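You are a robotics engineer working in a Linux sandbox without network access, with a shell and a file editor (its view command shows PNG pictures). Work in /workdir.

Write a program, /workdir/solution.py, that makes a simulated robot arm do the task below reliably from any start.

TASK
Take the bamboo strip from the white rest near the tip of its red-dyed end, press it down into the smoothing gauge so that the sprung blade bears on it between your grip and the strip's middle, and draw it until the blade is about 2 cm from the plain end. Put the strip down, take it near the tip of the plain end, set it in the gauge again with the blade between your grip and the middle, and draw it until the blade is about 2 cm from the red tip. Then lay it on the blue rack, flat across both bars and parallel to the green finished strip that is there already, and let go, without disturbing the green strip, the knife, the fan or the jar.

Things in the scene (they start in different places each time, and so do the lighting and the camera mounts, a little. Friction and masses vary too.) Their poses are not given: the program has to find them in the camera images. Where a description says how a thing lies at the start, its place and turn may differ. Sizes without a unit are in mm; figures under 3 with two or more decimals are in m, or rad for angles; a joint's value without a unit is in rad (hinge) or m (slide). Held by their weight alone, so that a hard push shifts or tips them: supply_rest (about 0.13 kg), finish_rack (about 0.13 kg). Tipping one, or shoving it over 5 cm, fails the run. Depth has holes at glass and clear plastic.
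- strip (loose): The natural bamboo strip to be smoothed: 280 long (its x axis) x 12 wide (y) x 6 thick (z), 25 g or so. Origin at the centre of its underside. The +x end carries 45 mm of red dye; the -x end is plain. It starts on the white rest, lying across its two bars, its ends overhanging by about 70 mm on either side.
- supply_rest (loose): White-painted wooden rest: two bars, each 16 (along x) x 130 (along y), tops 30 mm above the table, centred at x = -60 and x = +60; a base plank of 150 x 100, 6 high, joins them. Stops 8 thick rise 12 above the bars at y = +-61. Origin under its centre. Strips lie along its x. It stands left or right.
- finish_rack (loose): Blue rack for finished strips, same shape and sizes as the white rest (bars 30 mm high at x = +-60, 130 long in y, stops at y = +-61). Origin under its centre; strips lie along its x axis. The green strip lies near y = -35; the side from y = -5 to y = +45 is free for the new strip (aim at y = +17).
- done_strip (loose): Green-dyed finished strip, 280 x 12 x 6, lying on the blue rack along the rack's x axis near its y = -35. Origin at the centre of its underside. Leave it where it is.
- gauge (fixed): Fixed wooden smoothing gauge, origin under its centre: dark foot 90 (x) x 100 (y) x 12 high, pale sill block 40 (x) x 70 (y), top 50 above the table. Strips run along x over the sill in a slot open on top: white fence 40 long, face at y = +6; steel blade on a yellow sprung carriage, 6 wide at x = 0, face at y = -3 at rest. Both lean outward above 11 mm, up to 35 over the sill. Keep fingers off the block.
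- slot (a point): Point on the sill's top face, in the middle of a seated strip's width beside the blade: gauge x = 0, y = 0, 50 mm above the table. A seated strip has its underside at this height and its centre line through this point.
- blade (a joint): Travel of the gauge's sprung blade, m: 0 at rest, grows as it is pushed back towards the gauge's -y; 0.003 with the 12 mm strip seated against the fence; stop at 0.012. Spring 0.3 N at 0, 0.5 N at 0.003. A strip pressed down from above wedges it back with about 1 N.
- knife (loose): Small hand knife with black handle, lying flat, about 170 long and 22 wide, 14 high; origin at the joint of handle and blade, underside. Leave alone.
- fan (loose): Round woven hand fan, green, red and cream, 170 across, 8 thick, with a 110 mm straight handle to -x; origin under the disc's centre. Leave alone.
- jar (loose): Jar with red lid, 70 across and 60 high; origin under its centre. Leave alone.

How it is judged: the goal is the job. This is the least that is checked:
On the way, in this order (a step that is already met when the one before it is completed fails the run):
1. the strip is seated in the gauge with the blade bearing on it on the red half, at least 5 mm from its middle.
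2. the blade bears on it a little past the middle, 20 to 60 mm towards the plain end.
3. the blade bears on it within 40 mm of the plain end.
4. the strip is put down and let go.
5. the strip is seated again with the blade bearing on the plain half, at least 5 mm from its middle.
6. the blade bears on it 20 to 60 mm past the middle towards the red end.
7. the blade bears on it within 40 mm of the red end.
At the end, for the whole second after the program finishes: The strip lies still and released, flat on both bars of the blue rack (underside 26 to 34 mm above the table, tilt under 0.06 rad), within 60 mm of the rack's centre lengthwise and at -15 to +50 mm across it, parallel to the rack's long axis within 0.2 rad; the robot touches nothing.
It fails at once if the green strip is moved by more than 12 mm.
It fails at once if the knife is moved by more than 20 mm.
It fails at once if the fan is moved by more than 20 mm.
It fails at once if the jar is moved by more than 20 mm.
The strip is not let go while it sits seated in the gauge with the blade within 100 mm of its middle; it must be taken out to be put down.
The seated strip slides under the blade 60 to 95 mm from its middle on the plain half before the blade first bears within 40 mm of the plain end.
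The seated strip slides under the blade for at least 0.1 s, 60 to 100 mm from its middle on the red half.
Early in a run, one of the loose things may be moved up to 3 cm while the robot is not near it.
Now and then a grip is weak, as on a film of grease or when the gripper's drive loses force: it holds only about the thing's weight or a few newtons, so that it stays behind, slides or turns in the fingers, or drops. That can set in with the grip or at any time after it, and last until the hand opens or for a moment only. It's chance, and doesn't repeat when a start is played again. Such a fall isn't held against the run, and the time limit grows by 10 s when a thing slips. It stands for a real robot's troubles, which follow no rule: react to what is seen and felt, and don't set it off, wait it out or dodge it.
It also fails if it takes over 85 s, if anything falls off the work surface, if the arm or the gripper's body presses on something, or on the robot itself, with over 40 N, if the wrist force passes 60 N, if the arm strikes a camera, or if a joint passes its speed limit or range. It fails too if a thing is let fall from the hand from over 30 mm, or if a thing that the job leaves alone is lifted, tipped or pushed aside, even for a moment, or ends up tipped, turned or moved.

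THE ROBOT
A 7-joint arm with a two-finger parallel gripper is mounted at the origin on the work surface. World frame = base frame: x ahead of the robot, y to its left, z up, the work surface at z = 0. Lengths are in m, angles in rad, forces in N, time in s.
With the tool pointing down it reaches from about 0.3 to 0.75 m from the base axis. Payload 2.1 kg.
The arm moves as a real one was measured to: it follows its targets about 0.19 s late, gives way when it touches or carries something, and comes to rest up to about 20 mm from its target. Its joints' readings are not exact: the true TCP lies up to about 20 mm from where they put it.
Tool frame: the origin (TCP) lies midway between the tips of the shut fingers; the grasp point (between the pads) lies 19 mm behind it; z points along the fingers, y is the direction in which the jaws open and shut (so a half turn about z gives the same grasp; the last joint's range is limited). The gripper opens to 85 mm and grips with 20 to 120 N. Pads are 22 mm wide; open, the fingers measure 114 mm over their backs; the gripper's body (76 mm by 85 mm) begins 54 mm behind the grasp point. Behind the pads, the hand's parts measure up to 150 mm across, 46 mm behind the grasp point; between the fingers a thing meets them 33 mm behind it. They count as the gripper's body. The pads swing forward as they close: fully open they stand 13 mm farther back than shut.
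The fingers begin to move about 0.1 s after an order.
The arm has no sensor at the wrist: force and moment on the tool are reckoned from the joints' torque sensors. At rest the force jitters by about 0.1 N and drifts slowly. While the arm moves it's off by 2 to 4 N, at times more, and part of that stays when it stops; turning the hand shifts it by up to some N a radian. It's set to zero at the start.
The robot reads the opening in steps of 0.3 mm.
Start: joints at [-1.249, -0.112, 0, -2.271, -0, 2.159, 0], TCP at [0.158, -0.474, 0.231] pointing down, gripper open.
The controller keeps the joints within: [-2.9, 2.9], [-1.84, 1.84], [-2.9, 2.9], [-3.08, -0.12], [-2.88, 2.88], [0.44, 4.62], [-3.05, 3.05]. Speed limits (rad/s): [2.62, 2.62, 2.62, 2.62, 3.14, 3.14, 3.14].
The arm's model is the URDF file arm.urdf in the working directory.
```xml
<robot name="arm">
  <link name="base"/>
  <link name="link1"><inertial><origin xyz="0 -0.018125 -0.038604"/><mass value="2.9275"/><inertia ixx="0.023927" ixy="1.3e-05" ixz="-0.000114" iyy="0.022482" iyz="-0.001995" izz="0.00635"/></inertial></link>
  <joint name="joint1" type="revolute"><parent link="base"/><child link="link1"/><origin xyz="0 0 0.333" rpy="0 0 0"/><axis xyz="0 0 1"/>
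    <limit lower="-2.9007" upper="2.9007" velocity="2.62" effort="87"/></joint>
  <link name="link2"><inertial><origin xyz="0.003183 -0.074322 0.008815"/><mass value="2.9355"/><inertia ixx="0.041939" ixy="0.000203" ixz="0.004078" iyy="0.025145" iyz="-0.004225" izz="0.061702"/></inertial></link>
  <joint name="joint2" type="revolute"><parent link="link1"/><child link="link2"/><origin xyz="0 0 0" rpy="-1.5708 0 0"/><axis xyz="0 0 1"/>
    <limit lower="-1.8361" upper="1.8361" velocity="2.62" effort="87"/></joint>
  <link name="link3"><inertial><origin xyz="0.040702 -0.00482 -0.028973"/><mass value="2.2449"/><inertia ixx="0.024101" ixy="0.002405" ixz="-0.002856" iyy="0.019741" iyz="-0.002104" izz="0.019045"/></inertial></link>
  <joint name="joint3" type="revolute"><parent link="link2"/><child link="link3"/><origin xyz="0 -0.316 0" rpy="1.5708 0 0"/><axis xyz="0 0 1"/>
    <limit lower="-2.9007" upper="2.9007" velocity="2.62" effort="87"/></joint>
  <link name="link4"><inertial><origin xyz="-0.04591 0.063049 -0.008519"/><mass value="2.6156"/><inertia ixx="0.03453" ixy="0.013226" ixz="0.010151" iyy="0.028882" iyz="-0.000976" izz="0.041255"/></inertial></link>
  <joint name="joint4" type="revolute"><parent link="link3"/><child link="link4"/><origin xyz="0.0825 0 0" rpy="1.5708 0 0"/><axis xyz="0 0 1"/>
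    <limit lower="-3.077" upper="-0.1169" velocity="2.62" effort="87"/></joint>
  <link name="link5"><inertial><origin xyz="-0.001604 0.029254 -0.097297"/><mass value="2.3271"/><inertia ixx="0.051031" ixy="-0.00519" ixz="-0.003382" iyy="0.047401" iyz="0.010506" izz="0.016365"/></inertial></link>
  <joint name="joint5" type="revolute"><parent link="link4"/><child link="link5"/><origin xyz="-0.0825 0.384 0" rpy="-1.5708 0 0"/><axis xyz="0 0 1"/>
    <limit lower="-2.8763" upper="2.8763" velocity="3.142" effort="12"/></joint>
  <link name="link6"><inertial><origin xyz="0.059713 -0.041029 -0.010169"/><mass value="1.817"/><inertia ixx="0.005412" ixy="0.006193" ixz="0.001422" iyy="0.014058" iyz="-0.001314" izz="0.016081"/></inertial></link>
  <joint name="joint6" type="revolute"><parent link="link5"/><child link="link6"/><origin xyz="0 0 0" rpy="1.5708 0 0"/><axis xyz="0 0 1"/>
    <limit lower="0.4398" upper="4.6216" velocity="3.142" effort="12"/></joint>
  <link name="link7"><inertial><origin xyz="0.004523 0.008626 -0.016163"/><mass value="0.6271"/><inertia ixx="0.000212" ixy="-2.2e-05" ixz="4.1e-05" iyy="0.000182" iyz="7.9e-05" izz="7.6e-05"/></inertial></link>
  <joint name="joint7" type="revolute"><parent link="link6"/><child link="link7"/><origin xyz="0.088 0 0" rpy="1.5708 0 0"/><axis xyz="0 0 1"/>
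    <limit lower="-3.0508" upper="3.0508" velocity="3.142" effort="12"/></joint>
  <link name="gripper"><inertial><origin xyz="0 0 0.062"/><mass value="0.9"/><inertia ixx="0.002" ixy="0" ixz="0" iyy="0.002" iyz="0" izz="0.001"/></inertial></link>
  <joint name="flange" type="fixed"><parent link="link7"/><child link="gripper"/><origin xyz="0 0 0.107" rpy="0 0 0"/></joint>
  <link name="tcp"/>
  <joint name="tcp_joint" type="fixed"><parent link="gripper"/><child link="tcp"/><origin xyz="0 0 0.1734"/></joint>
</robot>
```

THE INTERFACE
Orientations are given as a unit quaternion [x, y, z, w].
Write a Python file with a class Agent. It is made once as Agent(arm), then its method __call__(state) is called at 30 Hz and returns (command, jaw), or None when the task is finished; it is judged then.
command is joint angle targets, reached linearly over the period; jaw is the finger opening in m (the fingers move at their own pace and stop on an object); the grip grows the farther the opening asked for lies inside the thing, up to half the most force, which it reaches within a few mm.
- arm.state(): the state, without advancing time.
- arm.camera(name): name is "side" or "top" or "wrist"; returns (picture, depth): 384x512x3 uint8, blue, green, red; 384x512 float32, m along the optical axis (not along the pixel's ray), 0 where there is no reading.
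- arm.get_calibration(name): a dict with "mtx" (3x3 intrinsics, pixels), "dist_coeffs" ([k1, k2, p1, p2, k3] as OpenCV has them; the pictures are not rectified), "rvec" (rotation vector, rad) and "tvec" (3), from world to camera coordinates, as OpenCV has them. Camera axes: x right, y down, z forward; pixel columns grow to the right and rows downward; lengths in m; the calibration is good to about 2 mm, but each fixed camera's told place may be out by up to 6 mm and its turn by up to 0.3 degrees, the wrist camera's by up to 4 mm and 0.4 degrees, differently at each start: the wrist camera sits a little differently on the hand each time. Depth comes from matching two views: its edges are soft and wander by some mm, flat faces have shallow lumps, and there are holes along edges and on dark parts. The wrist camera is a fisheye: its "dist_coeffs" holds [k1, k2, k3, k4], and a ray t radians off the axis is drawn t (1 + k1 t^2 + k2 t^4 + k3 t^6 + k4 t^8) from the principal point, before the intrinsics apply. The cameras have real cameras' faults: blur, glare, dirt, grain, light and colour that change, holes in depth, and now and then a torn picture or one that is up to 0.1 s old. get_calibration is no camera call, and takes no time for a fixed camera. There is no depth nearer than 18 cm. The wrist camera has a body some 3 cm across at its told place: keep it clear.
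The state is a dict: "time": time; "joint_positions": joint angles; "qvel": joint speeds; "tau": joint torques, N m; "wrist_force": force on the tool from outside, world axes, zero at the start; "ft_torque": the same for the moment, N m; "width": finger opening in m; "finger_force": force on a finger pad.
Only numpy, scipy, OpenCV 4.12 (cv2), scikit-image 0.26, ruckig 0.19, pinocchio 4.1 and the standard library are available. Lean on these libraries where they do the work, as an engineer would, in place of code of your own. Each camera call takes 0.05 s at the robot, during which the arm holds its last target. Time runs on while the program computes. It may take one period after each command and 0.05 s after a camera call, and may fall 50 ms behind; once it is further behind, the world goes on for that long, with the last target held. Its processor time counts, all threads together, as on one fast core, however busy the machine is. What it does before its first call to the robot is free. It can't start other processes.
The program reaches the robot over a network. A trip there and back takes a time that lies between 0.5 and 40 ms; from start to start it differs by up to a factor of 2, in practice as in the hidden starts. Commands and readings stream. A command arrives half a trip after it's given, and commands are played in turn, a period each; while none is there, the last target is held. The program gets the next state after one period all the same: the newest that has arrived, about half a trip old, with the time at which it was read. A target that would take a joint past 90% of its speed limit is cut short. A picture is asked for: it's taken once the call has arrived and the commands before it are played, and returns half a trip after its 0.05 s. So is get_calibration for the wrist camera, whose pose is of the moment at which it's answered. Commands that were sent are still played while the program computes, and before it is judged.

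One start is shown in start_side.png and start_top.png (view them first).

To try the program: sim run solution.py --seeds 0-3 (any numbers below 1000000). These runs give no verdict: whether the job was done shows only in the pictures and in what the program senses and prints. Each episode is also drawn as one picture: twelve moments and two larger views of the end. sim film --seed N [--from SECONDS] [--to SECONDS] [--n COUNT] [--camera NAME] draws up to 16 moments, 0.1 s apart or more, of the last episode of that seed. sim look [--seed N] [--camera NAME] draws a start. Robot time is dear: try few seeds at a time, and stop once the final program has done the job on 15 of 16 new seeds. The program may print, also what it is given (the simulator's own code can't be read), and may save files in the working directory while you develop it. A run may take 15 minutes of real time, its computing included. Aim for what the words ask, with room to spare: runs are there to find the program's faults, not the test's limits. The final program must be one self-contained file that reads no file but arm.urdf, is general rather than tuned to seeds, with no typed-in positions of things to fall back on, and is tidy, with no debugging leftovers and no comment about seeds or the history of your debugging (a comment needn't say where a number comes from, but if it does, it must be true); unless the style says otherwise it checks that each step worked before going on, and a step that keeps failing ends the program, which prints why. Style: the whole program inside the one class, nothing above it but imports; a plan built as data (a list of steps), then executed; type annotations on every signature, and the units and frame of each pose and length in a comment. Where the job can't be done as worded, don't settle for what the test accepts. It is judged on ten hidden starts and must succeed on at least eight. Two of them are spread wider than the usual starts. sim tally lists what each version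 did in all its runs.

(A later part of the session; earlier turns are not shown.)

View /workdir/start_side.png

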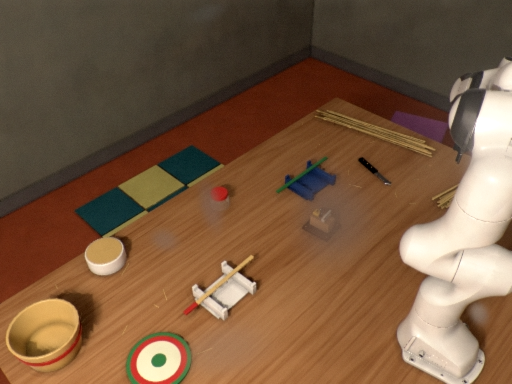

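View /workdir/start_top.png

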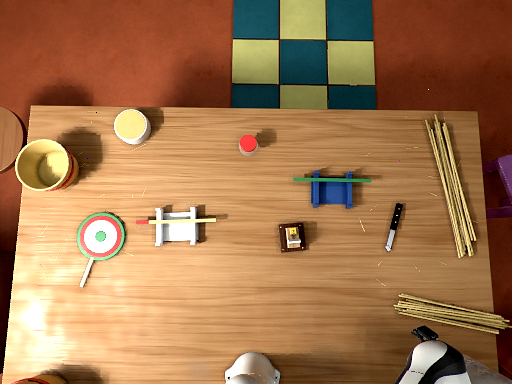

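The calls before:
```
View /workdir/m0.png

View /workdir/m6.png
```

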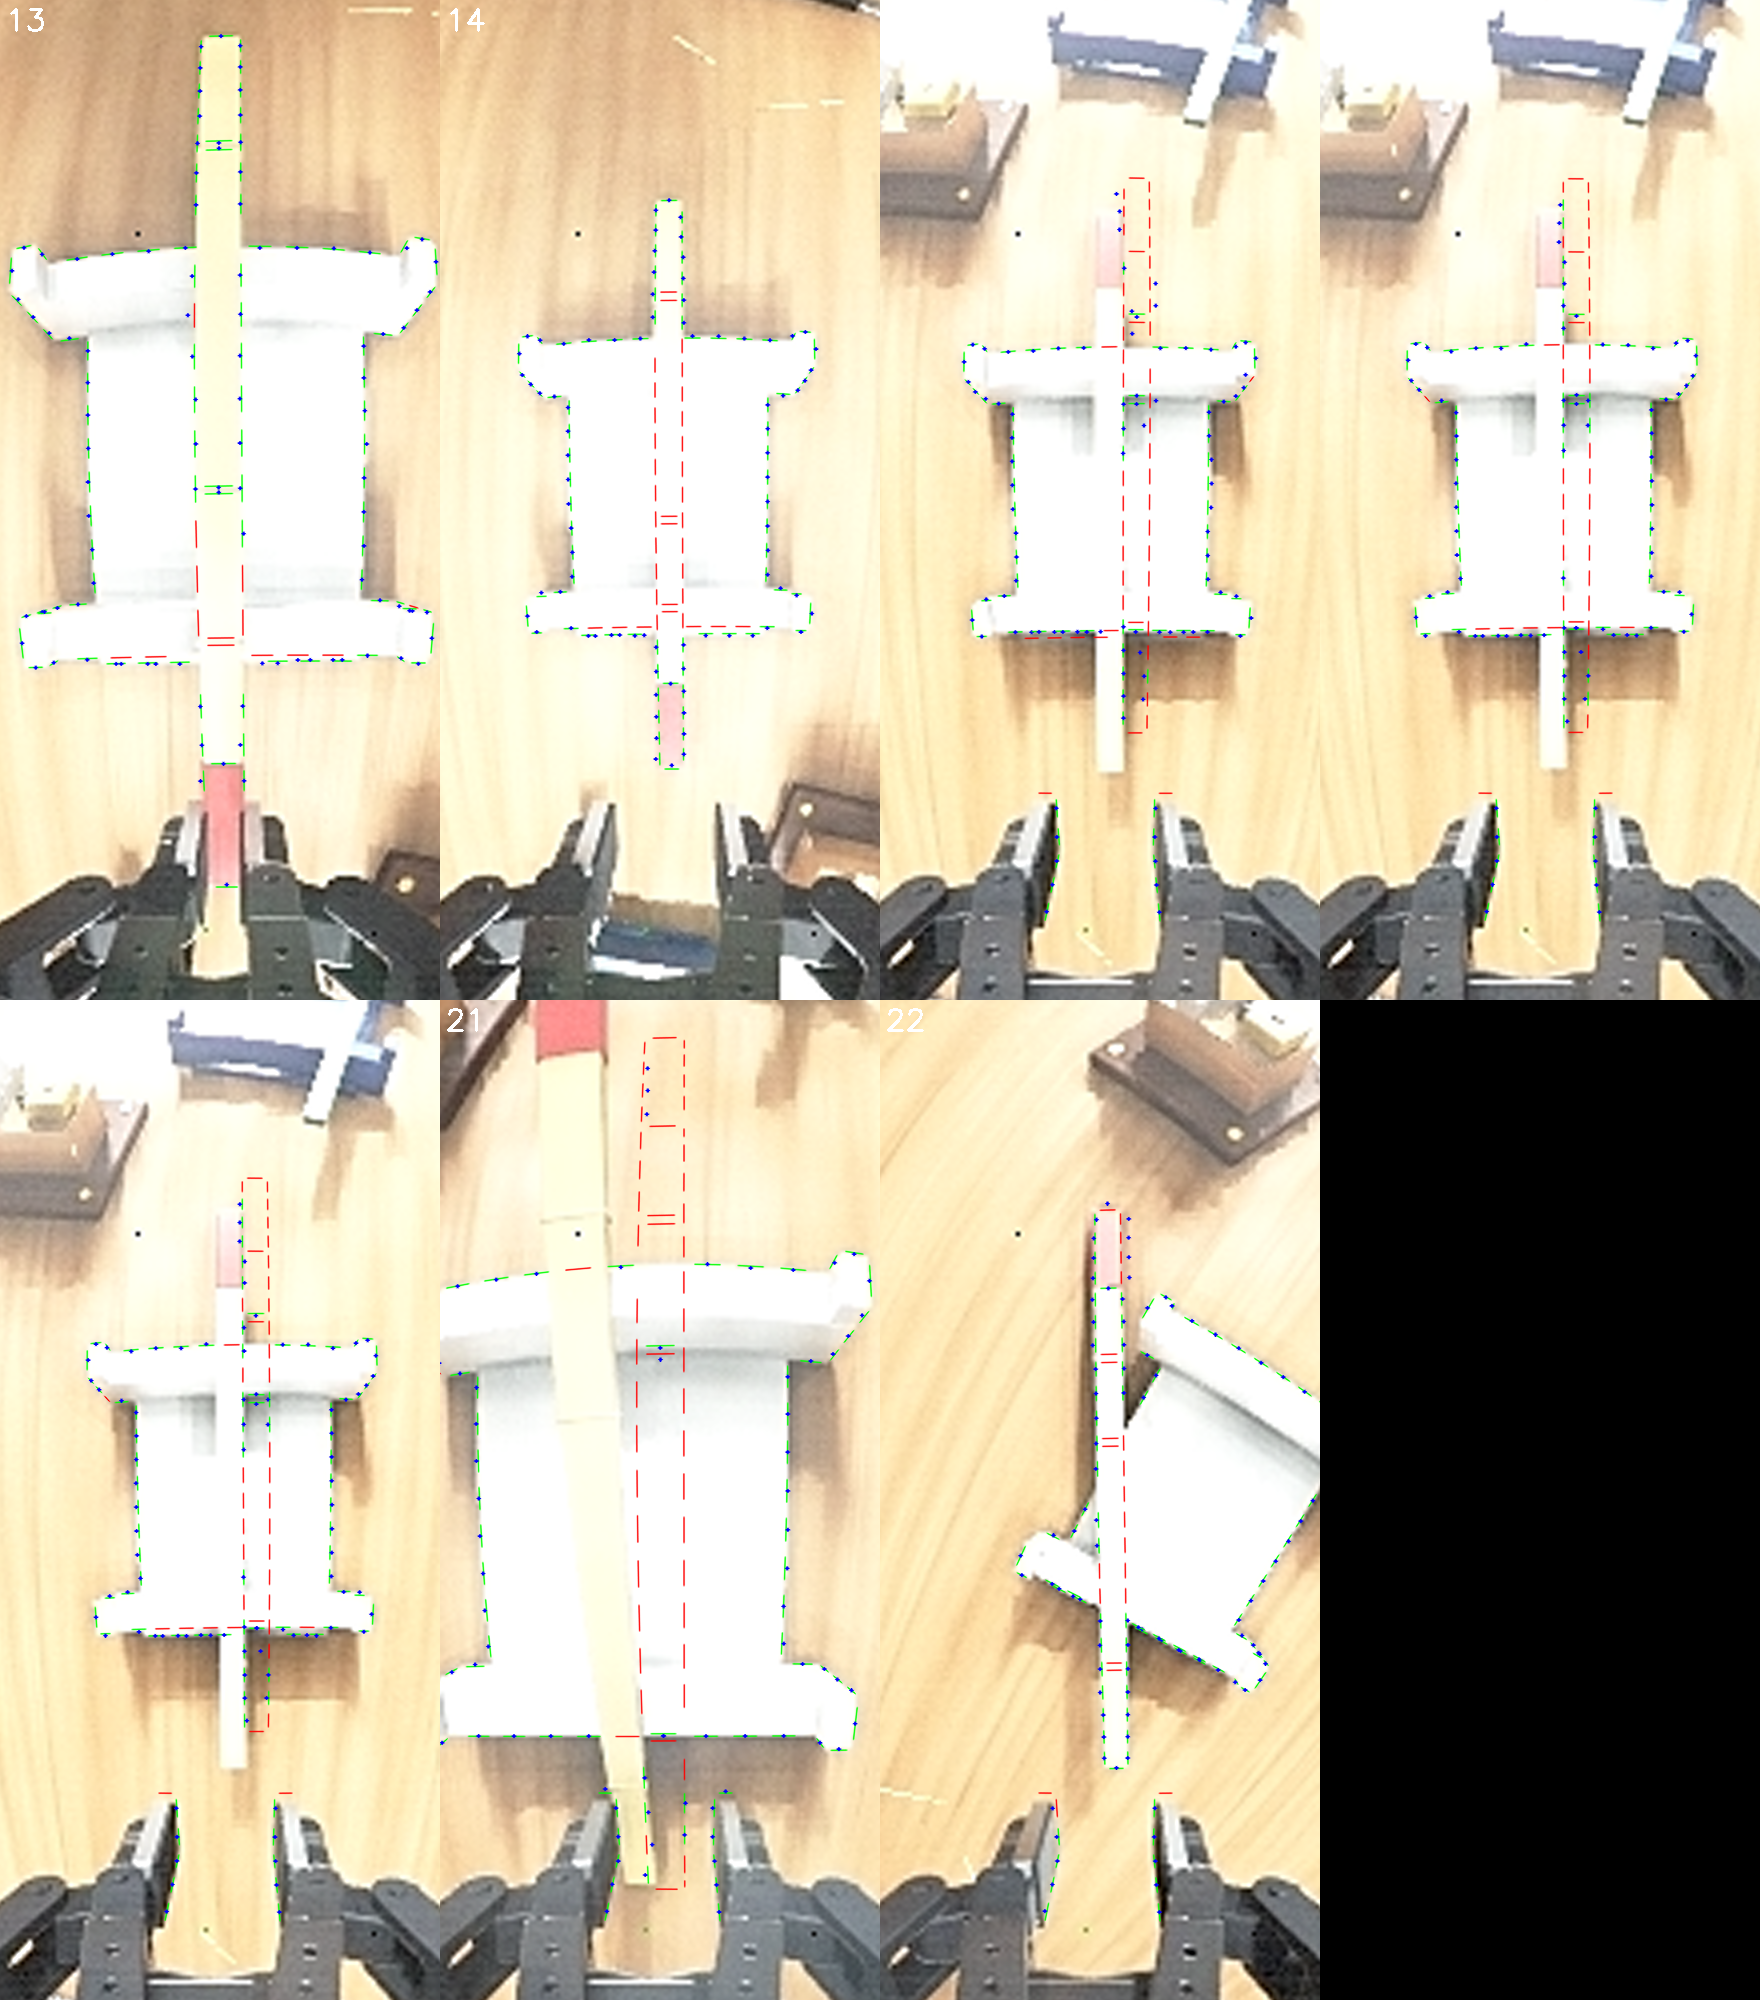

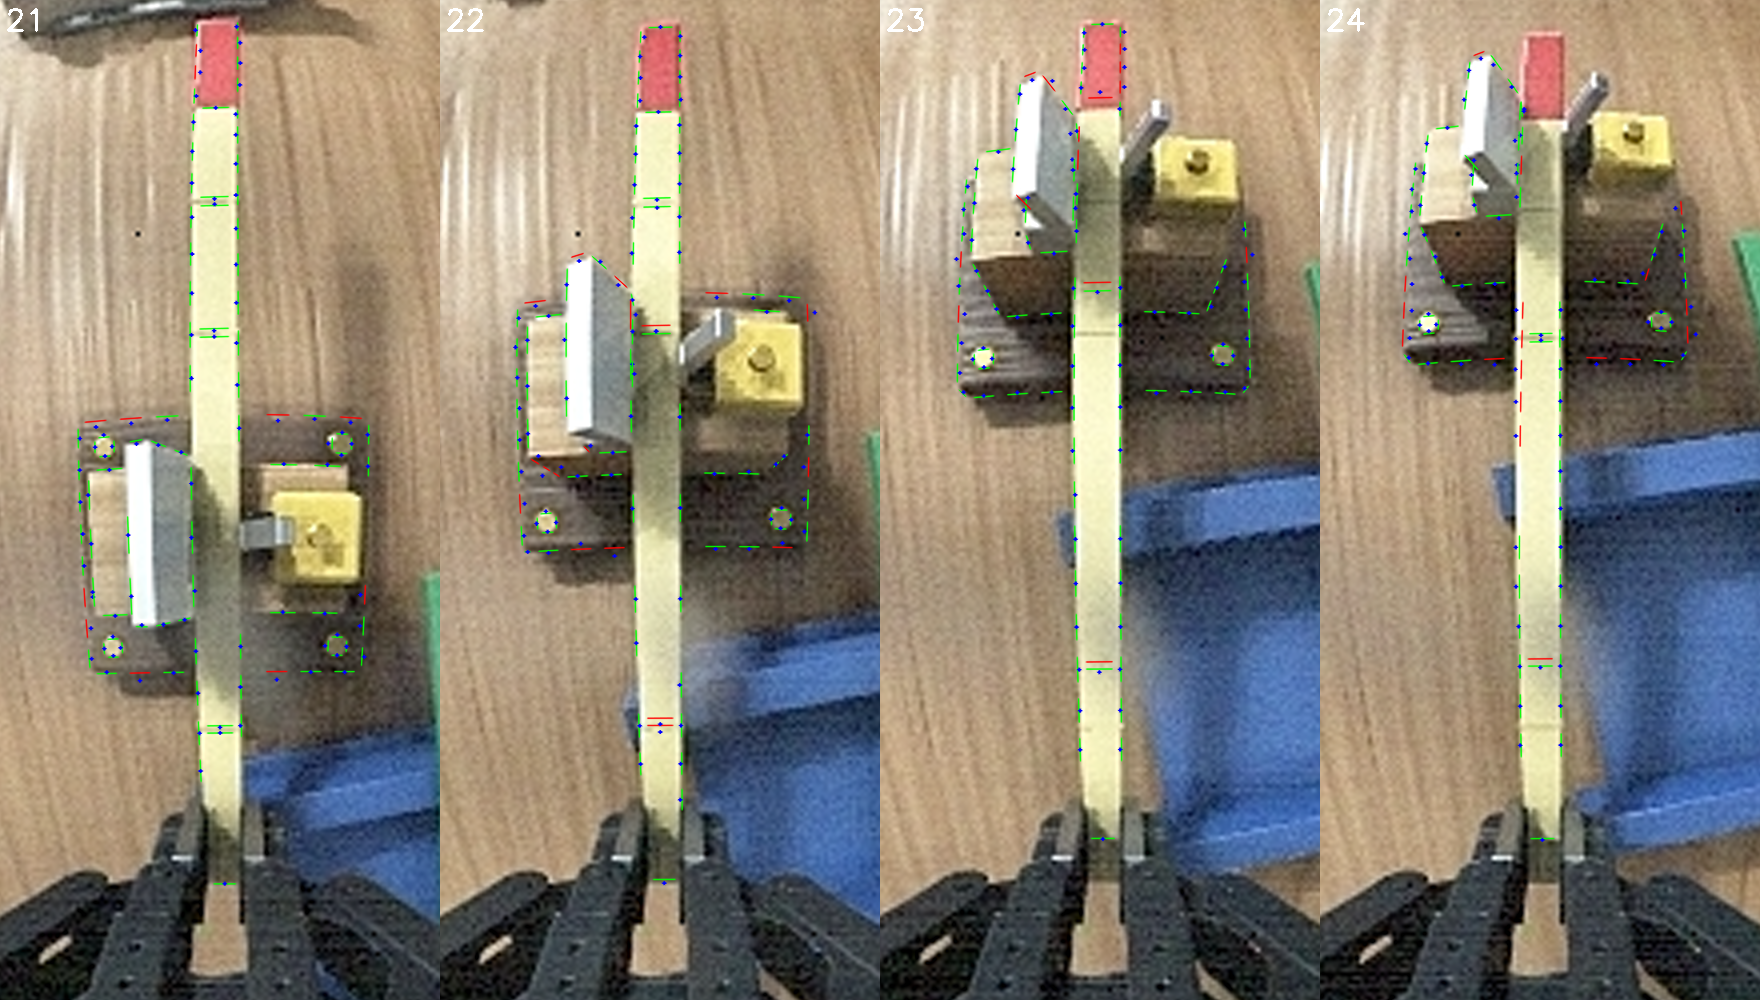

